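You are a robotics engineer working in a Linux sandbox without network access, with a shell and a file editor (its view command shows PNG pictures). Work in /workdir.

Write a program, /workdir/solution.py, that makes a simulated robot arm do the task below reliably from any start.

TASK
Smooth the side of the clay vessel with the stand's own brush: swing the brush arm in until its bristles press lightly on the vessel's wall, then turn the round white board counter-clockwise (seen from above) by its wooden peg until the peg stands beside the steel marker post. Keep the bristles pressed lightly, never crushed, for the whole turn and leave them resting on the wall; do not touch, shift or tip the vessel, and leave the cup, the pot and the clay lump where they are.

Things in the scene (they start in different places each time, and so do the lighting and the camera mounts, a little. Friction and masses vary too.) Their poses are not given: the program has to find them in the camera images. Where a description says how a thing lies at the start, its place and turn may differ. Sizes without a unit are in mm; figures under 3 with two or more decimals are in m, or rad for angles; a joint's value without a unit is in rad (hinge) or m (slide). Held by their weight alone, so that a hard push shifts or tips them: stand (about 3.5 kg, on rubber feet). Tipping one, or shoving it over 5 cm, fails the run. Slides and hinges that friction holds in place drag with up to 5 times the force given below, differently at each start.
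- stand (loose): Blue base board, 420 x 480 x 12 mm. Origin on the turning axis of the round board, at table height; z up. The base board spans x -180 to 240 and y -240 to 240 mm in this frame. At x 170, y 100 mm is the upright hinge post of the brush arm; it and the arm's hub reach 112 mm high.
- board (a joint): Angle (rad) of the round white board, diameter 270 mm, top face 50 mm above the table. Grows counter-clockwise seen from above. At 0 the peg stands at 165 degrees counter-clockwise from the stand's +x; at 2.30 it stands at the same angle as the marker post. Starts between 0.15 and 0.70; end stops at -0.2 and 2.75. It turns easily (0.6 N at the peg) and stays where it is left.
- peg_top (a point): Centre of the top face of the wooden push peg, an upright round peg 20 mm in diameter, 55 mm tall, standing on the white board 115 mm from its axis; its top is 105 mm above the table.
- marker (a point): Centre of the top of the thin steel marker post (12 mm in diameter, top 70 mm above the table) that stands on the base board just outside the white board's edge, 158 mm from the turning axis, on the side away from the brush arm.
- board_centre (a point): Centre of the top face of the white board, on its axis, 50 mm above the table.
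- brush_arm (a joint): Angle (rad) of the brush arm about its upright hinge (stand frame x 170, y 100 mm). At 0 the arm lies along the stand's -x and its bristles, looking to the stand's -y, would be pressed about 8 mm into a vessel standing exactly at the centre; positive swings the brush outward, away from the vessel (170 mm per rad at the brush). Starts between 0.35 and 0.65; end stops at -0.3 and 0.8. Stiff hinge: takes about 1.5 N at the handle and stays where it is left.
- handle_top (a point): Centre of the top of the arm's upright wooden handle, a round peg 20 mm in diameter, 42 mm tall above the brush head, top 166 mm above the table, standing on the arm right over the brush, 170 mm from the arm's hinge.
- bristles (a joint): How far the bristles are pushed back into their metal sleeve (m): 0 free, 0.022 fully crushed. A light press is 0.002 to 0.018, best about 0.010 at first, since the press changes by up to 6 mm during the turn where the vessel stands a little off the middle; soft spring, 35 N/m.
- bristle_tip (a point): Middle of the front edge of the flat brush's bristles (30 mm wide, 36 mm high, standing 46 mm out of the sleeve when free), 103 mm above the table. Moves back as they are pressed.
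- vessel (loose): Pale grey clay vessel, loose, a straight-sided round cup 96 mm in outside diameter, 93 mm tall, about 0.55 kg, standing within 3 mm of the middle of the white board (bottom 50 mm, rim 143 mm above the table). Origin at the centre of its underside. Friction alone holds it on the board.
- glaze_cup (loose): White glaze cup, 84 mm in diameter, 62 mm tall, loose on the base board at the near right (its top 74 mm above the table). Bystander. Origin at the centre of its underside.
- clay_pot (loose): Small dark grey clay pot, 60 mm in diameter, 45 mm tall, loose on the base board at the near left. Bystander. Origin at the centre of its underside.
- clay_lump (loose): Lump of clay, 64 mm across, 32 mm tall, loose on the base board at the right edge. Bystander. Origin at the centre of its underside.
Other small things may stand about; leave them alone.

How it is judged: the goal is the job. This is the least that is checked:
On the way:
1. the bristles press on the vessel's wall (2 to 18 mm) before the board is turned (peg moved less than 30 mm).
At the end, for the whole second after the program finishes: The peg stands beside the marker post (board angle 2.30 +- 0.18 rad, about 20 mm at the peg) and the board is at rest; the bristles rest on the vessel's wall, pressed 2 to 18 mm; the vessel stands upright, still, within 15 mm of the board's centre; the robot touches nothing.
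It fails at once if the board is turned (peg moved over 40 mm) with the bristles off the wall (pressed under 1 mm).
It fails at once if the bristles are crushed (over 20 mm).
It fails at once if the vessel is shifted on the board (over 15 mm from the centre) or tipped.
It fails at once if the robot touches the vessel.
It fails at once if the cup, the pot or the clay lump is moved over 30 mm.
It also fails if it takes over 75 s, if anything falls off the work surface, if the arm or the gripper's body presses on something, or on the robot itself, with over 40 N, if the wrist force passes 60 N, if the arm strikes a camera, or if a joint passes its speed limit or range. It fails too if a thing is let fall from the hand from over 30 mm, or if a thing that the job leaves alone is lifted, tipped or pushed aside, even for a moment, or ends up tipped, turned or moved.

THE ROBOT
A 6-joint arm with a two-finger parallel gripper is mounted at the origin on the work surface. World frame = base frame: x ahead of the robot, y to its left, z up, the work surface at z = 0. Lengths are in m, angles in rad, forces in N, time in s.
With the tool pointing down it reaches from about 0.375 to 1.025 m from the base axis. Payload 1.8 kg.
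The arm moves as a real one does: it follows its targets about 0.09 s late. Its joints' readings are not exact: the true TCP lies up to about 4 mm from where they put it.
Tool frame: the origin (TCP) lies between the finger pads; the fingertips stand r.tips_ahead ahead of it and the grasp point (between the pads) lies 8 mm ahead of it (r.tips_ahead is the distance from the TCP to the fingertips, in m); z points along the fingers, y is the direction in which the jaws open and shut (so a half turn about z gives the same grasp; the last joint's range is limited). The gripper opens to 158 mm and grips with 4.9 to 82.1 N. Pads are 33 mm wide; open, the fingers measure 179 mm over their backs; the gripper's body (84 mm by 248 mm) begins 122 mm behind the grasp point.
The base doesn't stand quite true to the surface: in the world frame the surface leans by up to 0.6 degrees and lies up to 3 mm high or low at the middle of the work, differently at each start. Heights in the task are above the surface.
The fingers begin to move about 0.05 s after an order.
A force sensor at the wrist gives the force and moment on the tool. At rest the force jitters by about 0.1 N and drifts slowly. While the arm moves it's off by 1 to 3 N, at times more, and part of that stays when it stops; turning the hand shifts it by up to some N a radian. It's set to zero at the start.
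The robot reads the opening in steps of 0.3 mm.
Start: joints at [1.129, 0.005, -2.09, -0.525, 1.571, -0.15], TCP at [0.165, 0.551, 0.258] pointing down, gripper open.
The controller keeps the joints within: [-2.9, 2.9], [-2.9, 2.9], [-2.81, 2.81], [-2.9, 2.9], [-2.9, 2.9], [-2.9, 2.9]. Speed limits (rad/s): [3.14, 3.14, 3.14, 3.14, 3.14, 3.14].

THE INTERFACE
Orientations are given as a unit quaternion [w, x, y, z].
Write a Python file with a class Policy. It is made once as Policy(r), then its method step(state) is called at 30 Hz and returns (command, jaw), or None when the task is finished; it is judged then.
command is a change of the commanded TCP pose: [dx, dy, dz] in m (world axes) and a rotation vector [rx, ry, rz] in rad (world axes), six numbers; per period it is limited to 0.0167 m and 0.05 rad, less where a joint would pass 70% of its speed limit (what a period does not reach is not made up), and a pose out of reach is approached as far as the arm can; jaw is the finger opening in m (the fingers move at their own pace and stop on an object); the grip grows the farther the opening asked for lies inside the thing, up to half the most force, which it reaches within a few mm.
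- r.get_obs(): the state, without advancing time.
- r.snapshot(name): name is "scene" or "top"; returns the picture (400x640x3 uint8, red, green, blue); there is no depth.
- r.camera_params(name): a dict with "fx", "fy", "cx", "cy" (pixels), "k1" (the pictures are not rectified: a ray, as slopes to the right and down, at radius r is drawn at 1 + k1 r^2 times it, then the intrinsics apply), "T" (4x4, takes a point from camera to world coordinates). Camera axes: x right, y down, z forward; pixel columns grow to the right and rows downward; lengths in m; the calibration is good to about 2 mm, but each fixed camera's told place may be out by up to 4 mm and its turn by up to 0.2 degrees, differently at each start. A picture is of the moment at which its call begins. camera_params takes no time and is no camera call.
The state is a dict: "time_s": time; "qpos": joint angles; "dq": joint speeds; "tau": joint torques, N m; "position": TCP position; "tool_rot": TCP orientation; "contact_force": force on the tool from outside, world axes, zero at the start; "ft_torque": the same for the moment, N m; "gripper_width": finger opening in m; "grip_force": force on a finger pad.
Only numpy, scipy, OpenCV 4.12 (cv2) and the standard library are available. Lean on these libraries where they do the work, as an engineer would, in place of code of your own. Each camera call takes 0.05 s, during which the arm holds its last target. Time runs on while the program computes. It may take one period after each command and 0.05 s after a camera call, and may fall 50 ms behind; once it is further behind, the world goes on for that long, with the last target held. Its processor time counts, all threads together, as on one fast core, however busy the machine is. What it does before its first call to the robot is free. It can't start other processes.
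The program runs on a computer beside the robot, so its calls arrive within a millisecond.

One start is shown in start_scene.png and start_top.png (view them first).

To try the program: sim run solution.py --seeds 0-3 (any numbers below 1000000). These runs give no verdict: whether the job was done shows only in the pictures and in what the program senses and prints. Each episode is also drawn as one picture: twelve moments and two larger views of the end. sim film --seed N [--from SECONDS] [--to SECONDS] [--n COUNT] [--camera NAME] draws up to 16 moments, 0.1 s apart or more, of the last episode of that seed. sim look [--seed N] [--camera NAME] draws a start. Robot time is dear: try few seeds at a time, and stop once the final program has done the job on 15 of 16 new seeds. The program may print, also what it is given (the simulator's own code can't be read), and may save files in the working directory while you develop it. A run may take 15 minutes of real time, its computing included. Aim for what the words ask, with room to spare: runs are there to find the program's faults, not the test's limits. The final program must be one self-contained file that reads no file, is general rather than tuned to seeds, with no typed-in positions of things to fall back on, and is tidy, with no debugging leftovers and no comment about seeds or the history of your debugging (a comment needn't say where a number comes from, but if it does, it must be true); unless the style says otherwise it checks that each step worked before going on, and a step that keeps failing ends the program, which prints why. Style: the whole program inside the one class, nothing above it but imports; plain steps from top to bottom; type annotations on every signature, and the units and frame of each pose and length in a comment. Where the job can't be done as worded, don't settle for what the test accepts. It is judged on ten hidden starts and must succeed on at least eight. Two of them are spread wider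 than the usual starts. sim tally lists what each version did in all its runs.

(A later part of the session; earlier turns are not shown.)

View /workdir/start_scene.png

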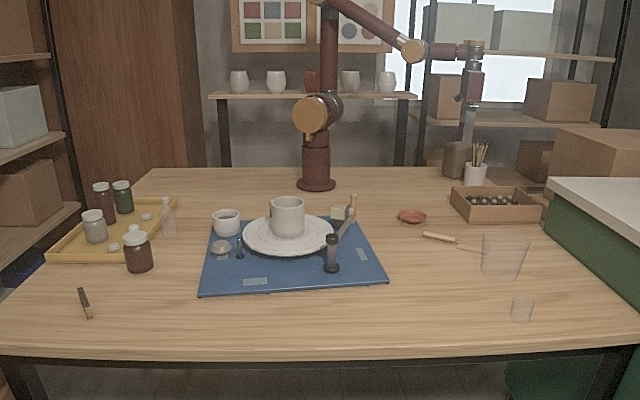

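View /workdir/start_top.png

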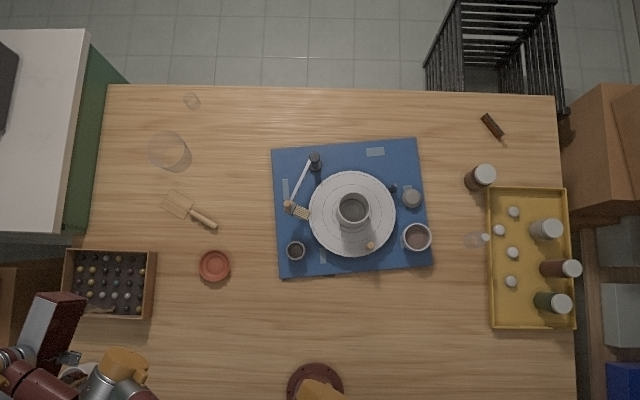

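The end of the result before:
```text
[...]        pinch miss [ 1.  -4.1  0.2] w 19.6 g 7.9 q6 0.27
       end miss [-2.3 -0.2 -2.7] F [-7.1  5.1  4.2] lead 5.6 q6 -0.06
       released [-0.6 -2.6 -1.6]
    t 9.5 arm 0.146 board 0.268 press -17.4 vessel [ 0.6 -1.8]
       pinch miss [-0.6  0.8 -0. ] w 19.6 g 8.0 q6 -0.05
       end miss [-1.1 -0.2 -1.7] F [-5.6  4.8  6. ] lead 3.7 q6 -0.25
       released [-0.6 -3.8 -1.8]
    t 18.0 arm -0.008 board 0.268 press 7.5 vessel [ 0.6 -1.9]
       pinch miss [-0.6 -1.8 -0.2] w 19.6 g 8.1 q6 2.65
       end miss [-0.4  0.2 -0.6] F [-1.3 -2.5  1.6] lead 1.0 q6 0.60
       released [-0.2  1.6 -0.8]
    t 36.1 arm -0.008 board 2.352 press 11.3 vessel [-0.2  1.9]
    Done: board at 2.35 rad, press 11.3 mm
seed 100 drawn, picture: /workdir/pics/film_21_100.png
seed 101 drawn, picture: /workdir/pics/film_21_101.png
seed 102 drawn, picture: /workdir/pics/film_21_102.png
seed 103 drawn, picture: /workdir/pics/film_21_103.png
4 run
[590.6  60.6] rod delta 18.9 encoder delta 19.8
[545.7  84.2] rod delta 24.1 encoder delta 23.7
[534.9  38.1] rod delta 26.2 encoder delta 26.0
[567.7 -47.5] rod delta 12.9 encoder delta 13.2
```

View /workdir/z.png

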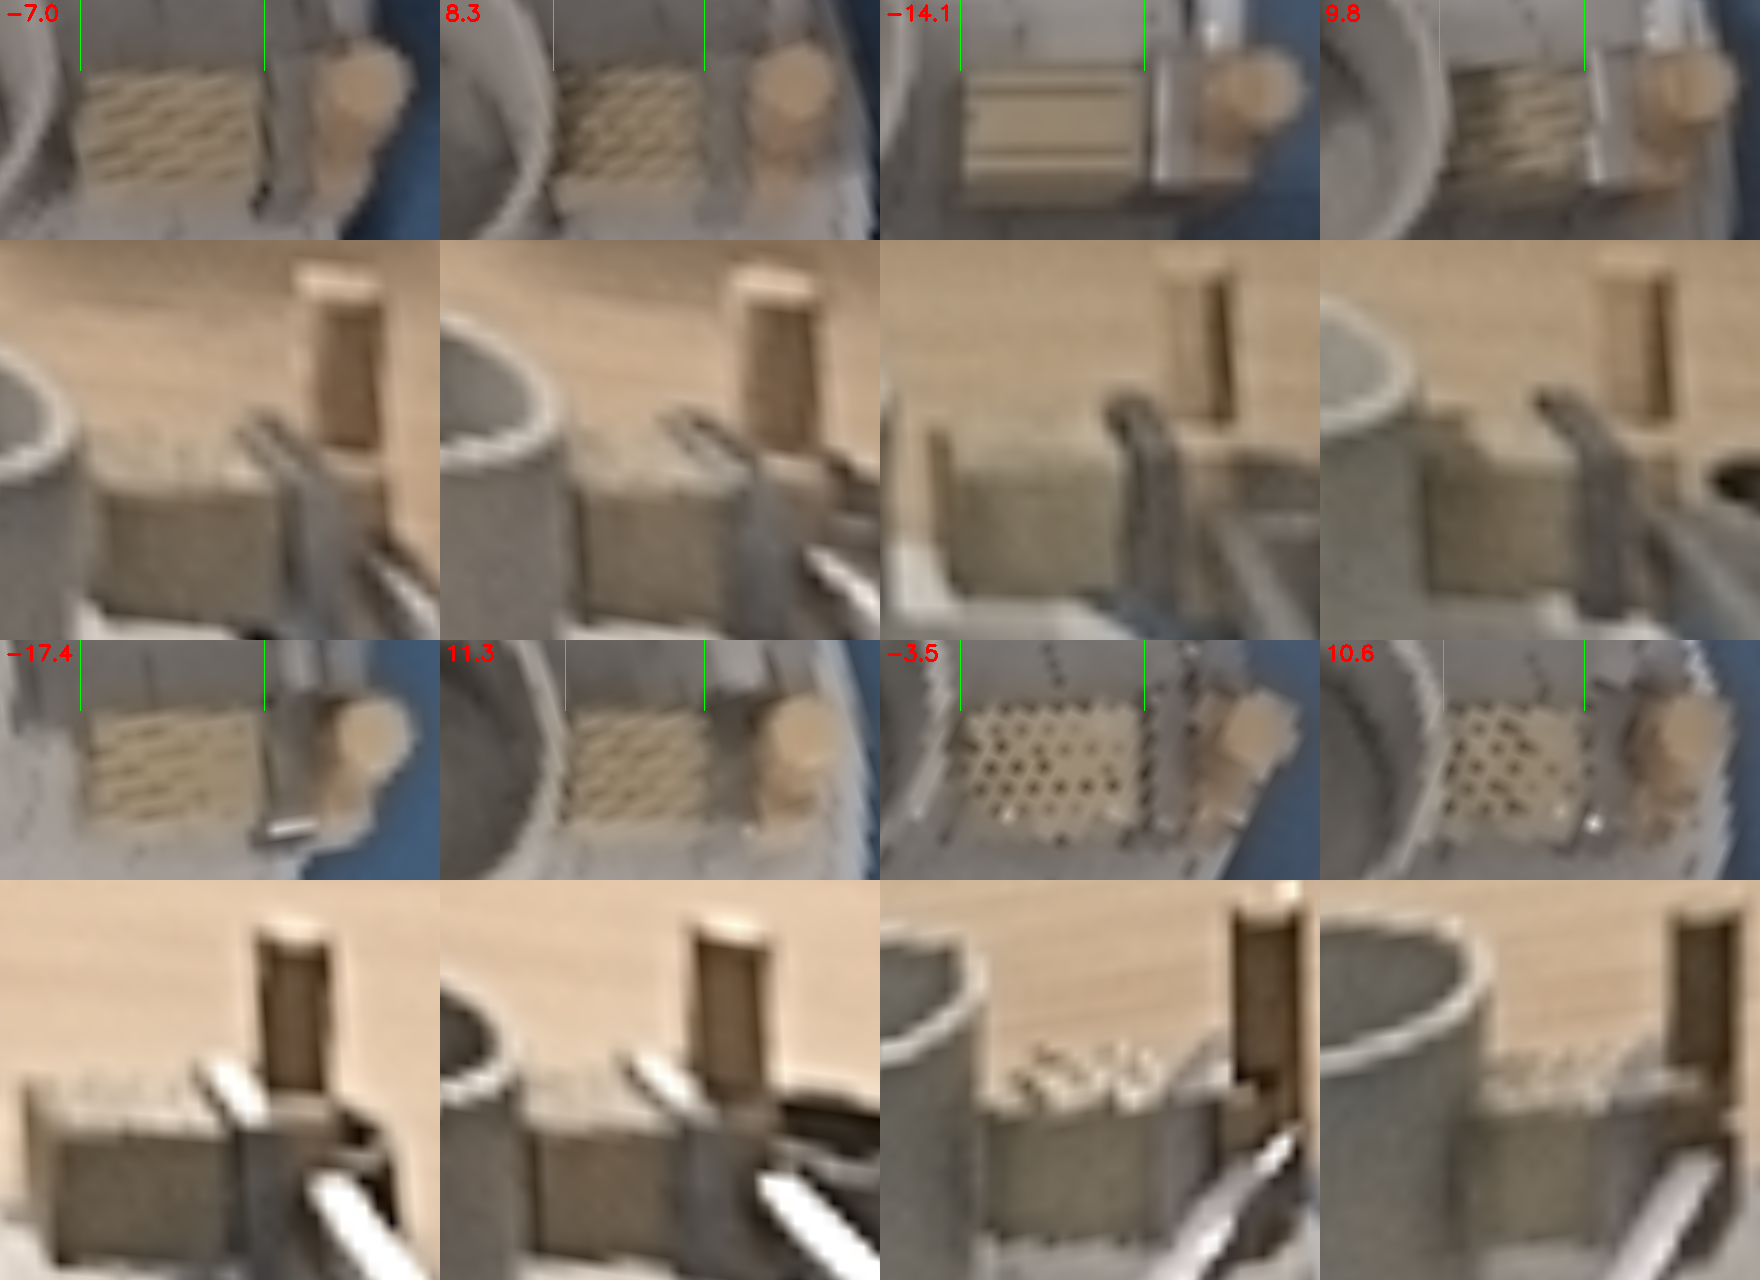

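```bash
cd /workdir; cp dev.py fault.py; cat >> fault.py <<'E'
_push=Policy.push
def push(s,pose_at,start,end,opening):
    s.n=getattr(s,'n',0)+1
    if s.n==2: end-=0.027
    if pose_at==s.peg_pose and not hasattr(s,'f'): s.f=1; end-=0.11
    return (yield from _push(s,pose_at,start,end,opening))
Policy.push=push
E
sim run fault.py --seeds 104
python3 - <<'E'
import pickle,glob,numpy as np,cv2
T=[]
for f in sorted(glob.glob('/workdir/d3/*.pkl'))[:9]:
    r=pickle.load(open(f,'rb'))['rec'];a,b=[x['pic'].mean(-1)[100:320,200:480] for x in(r[0],r[-1])]
    T.append(cv2.resize(np.clip(np.dstack([a,a,b*a.mean()/b.mean()])*1.3,0,255).astype(np.uint8),None,fx=2,fy=2))
cv2.imwrite('/workdir/z.png',np.vstack([np.hstack(T[i:i+3]) for i in(0,3,6)]))
E
```

View /workdir/z.png

```text
seed 104: ran (66.51 s, 0.06 s of it while the program computed)
  peaks (forces smoothed over 0.04 s; joint_speed as a share of its limit): {'wrist_N': 8.1, 'joint_speed': 0.32}
  printed:
    t 0.0 arm 0.417 board 0.452 press -51.8 vessel [0.2 0.4] centre [0.576 0.036] yaw 0.00
       pinch miss [0.5 1.5 0.2] w 19.6 g 8.0 q6 0.62
       end miss [-0.   0.2 -1. ] F [-2.   5.2  4.4] lead 1.4 q6 0.23
       released [-0.7 -2.5 -1.5]
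    t 10.2 arm 0.108 board 0.452 press -9.3 vessel [0.2 0.4]
       pinch miss [ 0.5  0.8 -0.1] w 19.6 g 8.6 q6 0.24
       end miss [-0.1  0.2 -0.4] F [-2.4  5.5  5.5] lead 4.1 q6 0.05
       released [-0.6 -3.9 -1.5]
    t 18.9 arm -0.031 board 0.452 press 13.7 vessel [0.2 0.4]
       pinch miss [ 0.7 -2.9 -0.2] w 19.9 g 9.3 q6 0.09
       end miss [ 0.5 -0.3 -0.1] F [ 3.3 -5.7  0.7] lead 6.7 q6 0.13
       released [-0.6  2.3 -0.8]
    t 27.0 arm 0.000 board 0.452 press 8.4 vessel [0.2 0.4]
       pinch miss [-0.3 -1.1 -0.7] w 19.9 g 9.2 q6 -0.35
       end miss [ 0.1 -0.5 -0.3] F [-1.4 -2.6 -0.3] lead 0.0 q6 -2.19
       released [ 0.8  2.  -0.2]
    t 41.7 arm -0.001 board 2.168 press 6.8 vessel [-0.3 -1.4]
       pinch miss [-0.4 -2.7 -0.5] w 19.6 g 8.4 q6 0.87
       end miss [ 0.5 -0.8 -0. ] F [-1.4 -2.7 -0.9] lead 0.8 q6 0.75
       released [1.4 1.2 0.2]
    t 54.6 arm 0.001 board 2.424 press 6.2 vessel [-0.1 -1.6]
       pinch miss [-0.1 -0.7 -0.5] w 19.6 g 8.3 q6 0.75
       end miss [-0.9 -0.2 -1.3] F [ 0.7  1.2 -1.2] lead 0.0 q6 0.86
       released [-0.9 -1.8 -0.8]
    t 65.0 arm 0.000 board 2.296 press 6.5 vessel [-0.2 -1.5]
    Done: board at 2.30 rad, press 6.5 mm
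seed 104 drawn, picture: /workdir/pics/film_22_104.png
1 run
```

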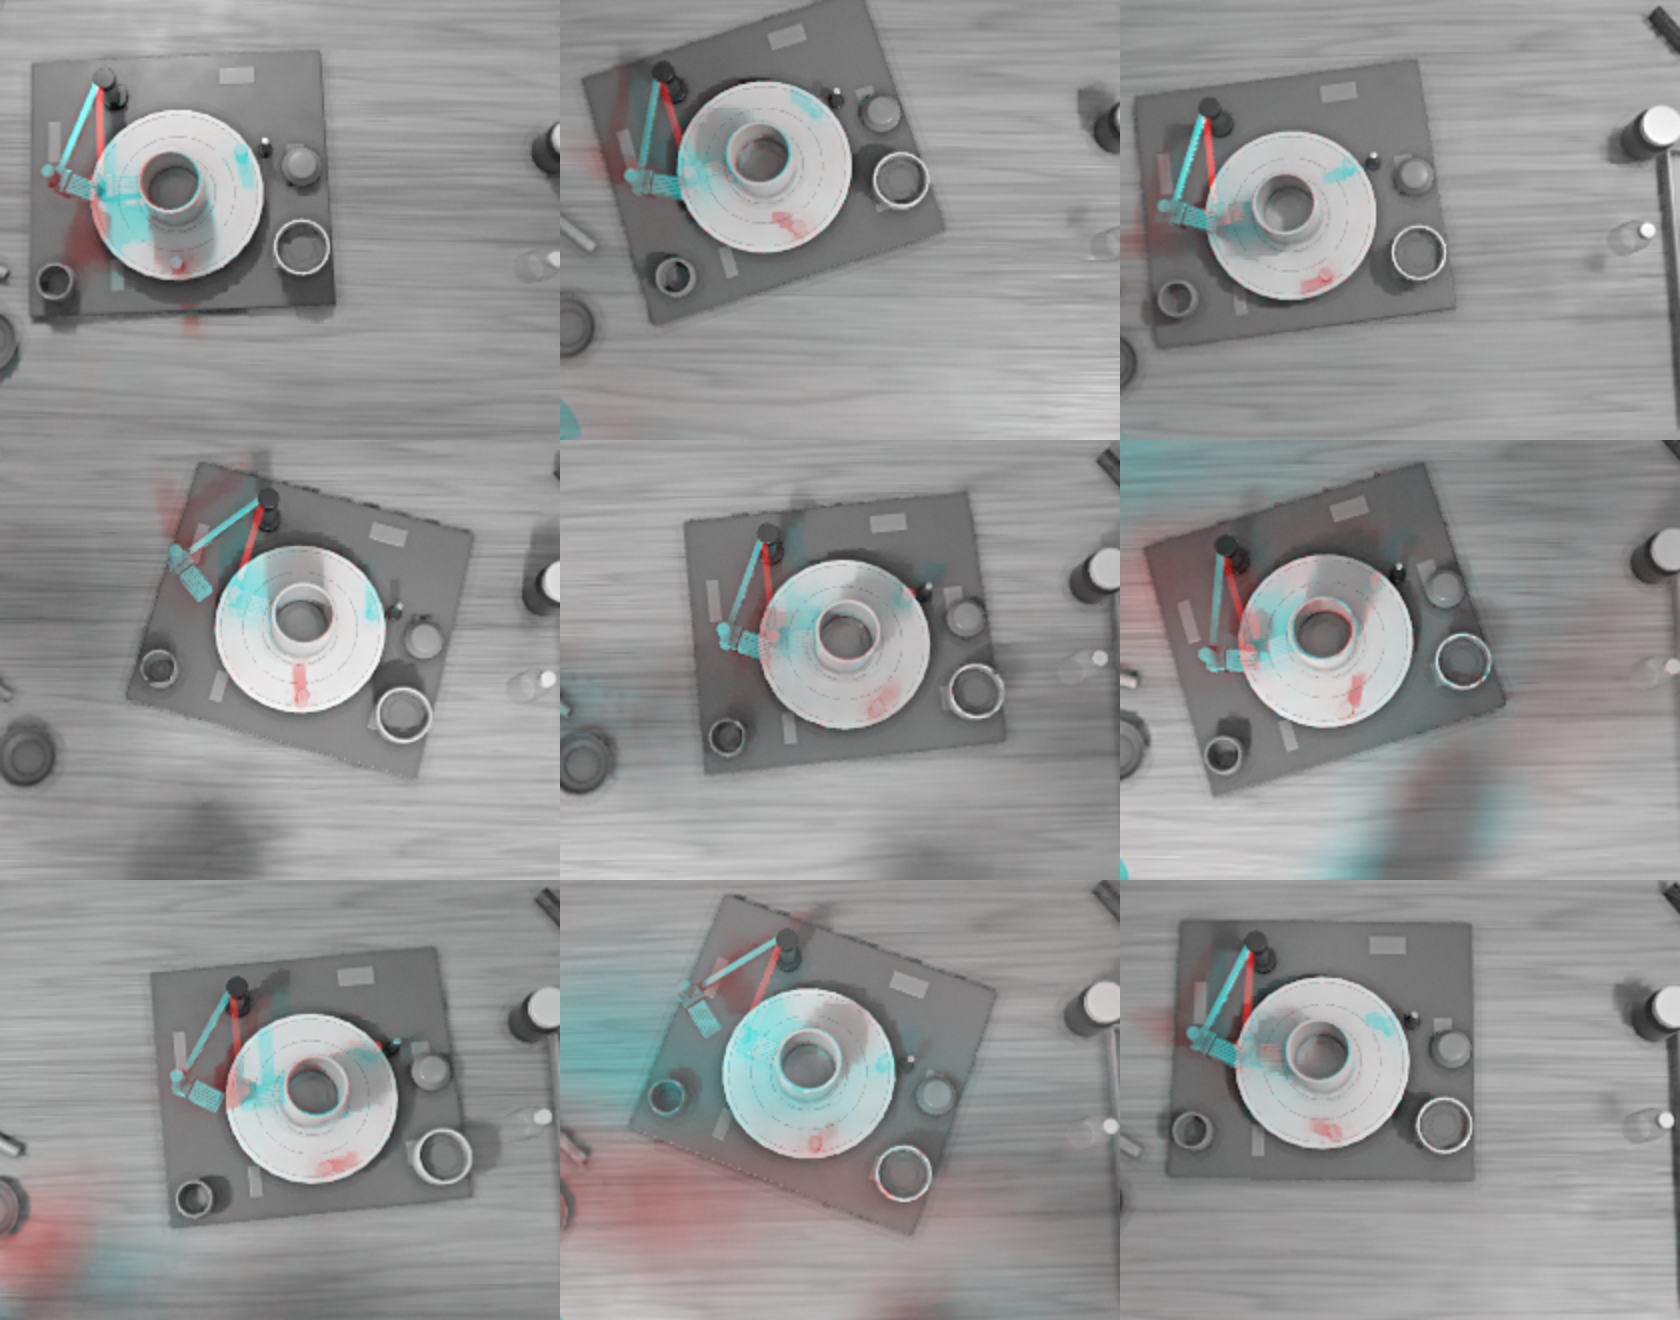

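```bash
cd /workdir; cat > cup.py <<'E'
exec(open('chk.py').read().split('tiles=[]')[0])
for f in sorted(glob.glob('d3/*.pkl')):
    d=pickle.load(open(f,'rb'));p=Policy(R(d));p.picture=d['rec'][0]['pic'];p.find_stand();c0=p.centre.copy()
    G=[p.to_world(np.array([x,y])) for x in np.arange(-.14,-.06,.01) for y in np.arange(-.22,-.16,.01)]
    c=max((p.fit_circle(-p.picture[...,0],g,.074,.042,.006) for g in G),key=lambda t:t[1])[0]
    c=p.fit_circle(-p.picture[...,0],c,.074,.042,.006)[0]
    p.picture=d['rec'][-1]['pic'];c2,sh=p.fit_circle(-p.picture[...,0],c,.074,.042,.006);p.find_stand()
    print('cup at',p.stand_axes()@(c-c0)*1e3,'moved %.2f mm (share %.2f); stand moved %.2f mm'%(np.linalg.norm(c2-c)*1e3,sh,np.linalg.norm(p.centre-c0)*1e3))
E
python3 cup.py; sim run solution.py --seeds 2000-2007 | grep -v drawn
```

```text
cup at [ -95.2 -188.2] moved 0.01 mm (share 1.00); stand moved 0.03 mm
cup at [ -90.8 -188.1] moved 0.01 mm (share 0.93); stand moved 0.06 mm
cup at [ -90.2 -189.2] moved 0.01 mm (share 1.00); stand moved 0.13 mm
cup at [ -93.2 -187. ] moved 0.01 mm (share 1.00); stand moved 0.07 mm
cup at [-100.4 -189.6] moved 0.05 mm (share 0.95); stand moved 0.12 mm
cup at [ -97.5 -187.3] moved 0.08 mm (share 0.97); stand moved 0.22 mm
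cup at [-114.3 -187.1] moved 0.14 mm (share 0.74); stand moved 0.05 mm
cup at [ -97.5 -188.9] moved 0.12 mm (share 0.96); stand moved 0.07 mm
cup at [ -99.2 -184.8] moved 0.01 mm (share 1.00); stand moved 0.16 mm
seed 2000: ran (36.82 s, 0.08 s of it while the program computed)
  peaks (forces smoothed over 0.04 s; joint_speed as a share of its limit): {'wrist_N': 8.58, 'joint_speed': 0.28}
  printed:
    Done: board at 2.30 rad, press 11.9 mm
seed 2001: ran (41.37 s, 0.1 s of it while the program computed)
  peaks (forces smoothed over 0.04 s; joint_speed as a share of its limit): {'wrist_N': 9.09, 'joint_speed': 0.28}
  printed:
    Done: board at 2.32 rad, press 11.3 mm
seed 2002: ran (37.37 s, 0.1 s of it while the program computed)
  peaks (forces smoothed over 0.04 s; joint_speed as a share of its limit): {'wrist_N': 8.69, 'joint_speed': 0.27}
  printed:
    Done: board at 2.30 rad, press 9.7 mm
seed 2003: ran (37.79 s, 0.09 s of it while the program computed)
  peaks (forces smoothed over 0.04 s; joint_speed as a share of its limit): {'wrist_N': 9.07, 'joint_speed': 0.28}
  printed:
    Done: board at 2.29 rad, press 10.4 mm
seed 2004: ran (37.46 s, 0.09 s of it while the program computed)
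  peaks (forces smoothed over 0.04 s; joint_speed as a share of its limit): {'wrist_N': 2.67, 'joint_speed': 0.28}
  printed:
    Done: board at 2.31 rad, press 10.5 mm
seed 2005: ran (37.56 s, 0.12 s of it while the program computed)
  peaks (forces smoothed over 0.04 s; joint_speed as a share of its limit): {'wrist_N': 5.46, 'joint_speed': 0.31}
  printed:
    Done: board at 2.32 rad, press 8.9 mm
seed 2006: ran (35.95 s, 0.12 s of it while the program computed)
  peaks (forces smoothed over 0.04 s; joint_speed as a share of its limit): {'wrist_N': 6.21, 'joint_speed': 0.27}
  printed:
    Done: board at 2.34 rad, press 8.4 mm
seed 2007: ran (39.84 s, 0.11 s of it while the program computed)
  peaks (forces smoothed over 0.04 s; joint_speed as a share of its limit): {'wrist_N': 7.72, 'joint_speed': 0.29}
  printed:
    Done: board at 2.33 rad, press 9.1 mm
8 run
```

```bash
cd /workdir; sim run solution.py --seeds 2008-2015 | grep -v -e drawn -e printed; python3 - <<'E'
import cv2,glob,numpy as np
T=[];S=[]
for s in range(2000,2016):
    im=cv2.imread(glob.glob(f'/workdir/pics/film_*_{s}.png')[0])
    t=cv2.resize(im[775:1005,190:440],None,fx=1.9,fy=1.9,interpolation=cv2.INTER_CUBIC);cv2.putText(t,str(s),(5,22),0,.7,(0,255,255),2);T.append(t)
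cv2.imwrite('/workdir/z.png',np.vstack([np.hstack(T[i:i+4]) for i in range(0,16,4)]))
E
sim tally
```

View /workdir/z.png

```text
seed 2008: ran (34.46 s, 0.06 s of it while the program computed)
  peaks (forces smoothed over 0.04 s; joint_speed as a share of its limit): {'wrist_N': 6.63, 'joint_speed': 0.26}
    Done: board at 2.26 rad, press 7.0 mm
seed 2009: ran (35.47 s, 0.07 s of it while the program computed)
  peaks (forces smoothed over 0.04 s; joint_speed as a share of its limit): {'wrist_N': 3.64, 'joint_speed': 0.28}
    Done: board at 2.30 rad, press 8.3 mm
seed 2010: ran (36.68 s, 0.11 s of it while the program computed)
  peaks (forces smoothed over 0.04 s; joint_speed as a share of its limit): {'wrist_N': 5.23, 'joint_speed': 0.28}
    Done: board at 2.28 rad, press 9.2 mm
seed 2011: ran (37.96 s, 0.09 s of it while the program computed)
  peaks (forces smoothed over 0.04 s; joint_speed as a share of its limit): {'wrist_N': 8.39, 'joint_speed': 0.27}
    Done: board at 2.30 rad, press 9.0 mm
seed 2012: ran (38.59 s, 0.06 s of it while the program computed)
  peaks (forces smoothed over 0.04 s; joint_speed as a share of its limit): {'wrist_N': 5.13, 'joint_speed': 0.28}
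    Done: board at 2.25 rad, press 10.2 mm
seed 2013: ran (39.58 s, 0.05 s of it while the program computed)
  peaks (forces smoothed over 0.04 s; joint_speed as a share of its limit): {'wrist_N': 4.06, 'joint_speed': 0.3}
    Done: board at 2.28 rad, press 9.7 mm
seed 2014: ran (34.98 s, 0.05 s of it while the program computed)
  peaks (forces smoothed over 0.04 s; joint_speed as a share of its limit): {'wrist_N': 5.89, 'joint_speed': 0.26}
    Done: board at 2.26 rad, press 6.8 mm
seed 2015: ran (40.23 s)
  peaks (forces smoothed over 0.04 s; joint_speed as a share of its limit): {'wrist_N': 5.61, 'joint_speed': 0.28}
    Done: board at 2.32 rad, press 10.5 mm
8 run
version 1, grab.py: 12 runs, on seeds 0-11; peak wrist force 3 N, highest fall 0 mm, largest shift of a thing to be left alone 0 mm
version 2, proto.py: 1 runs, on seeds 0; peak wrist force 7 N, highest fall 0 mm, largest shift of a thing to be left alone 0 mm
version 3, dev.py: 4 runs, on seeds 1,4,7,9; peak wrist force 10 N, highest fall 0 mm, largest shift of a thing to be left alone 0 mm
version 4, dev.py: 4 runs, on seeds 100-103; peak wrist force 10 N, highest fall 0 mm, largest shift of a thing to be left alone 0 mm
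version 5, fault.py: 1 runs, on seeds 104; peak wrist force 8 N, highest fall 0 mm, largest shift of a thing to be left alone 0 mm
version 6, solution.py as it stands: 16 runs, on seeds 2000-2015; peak wrist force 9 N, highest fall 0 mm, largest shift of a thing to be left alone 0 mm
```

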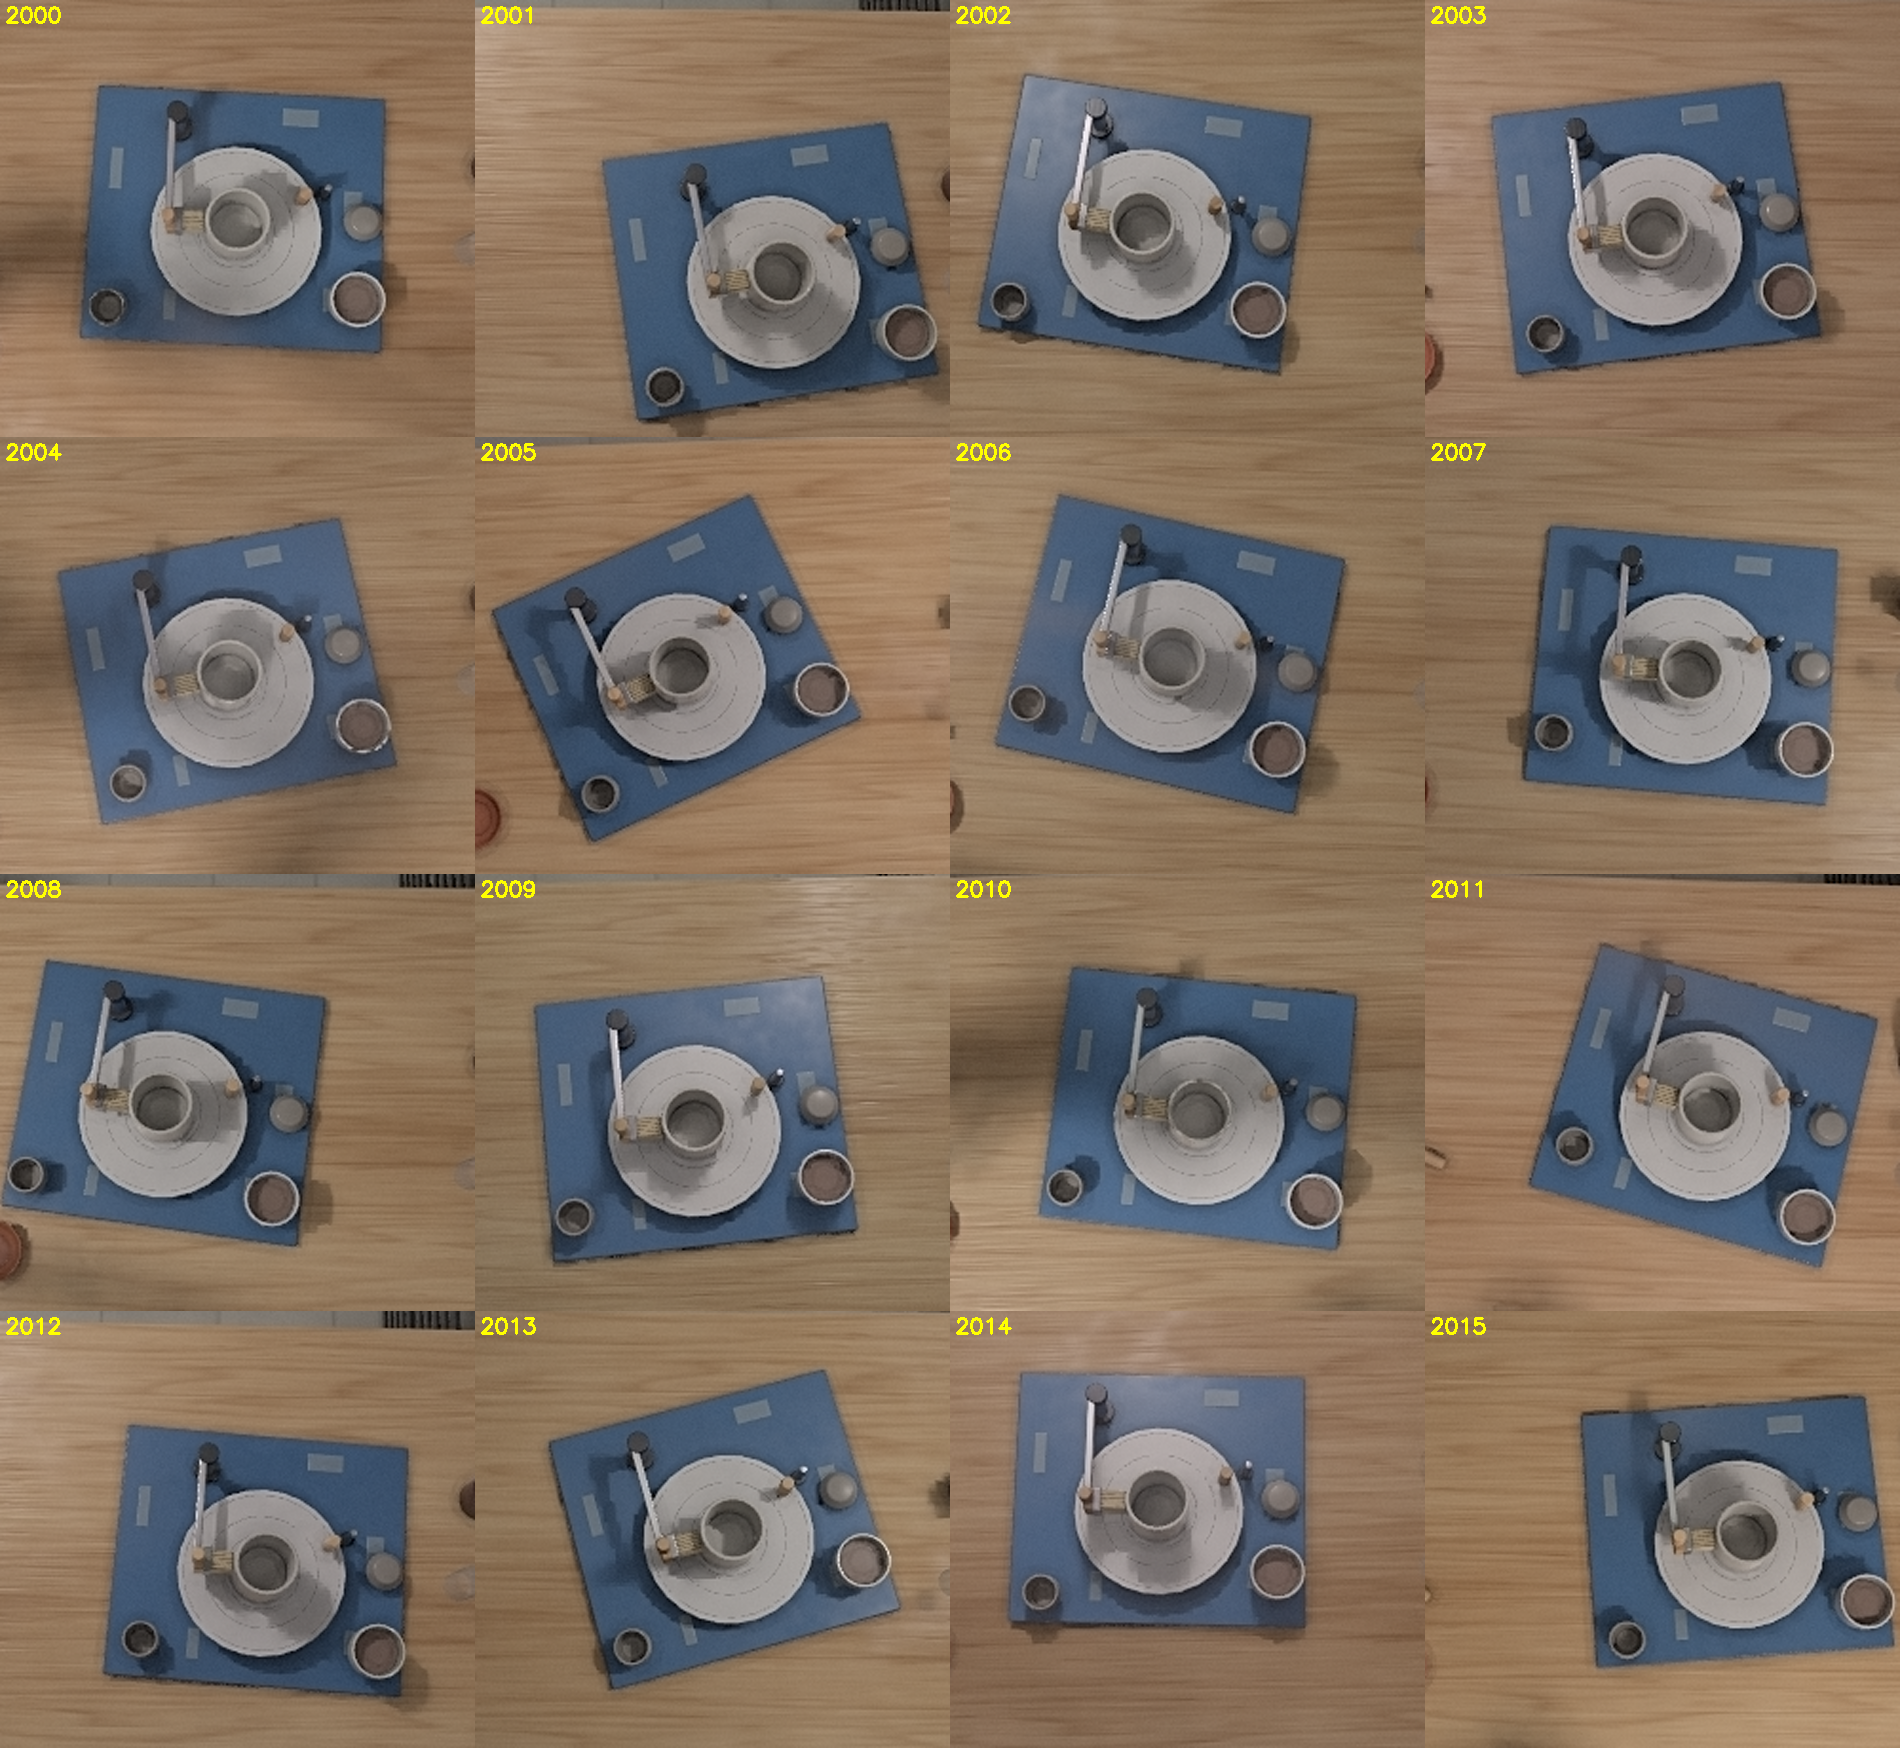

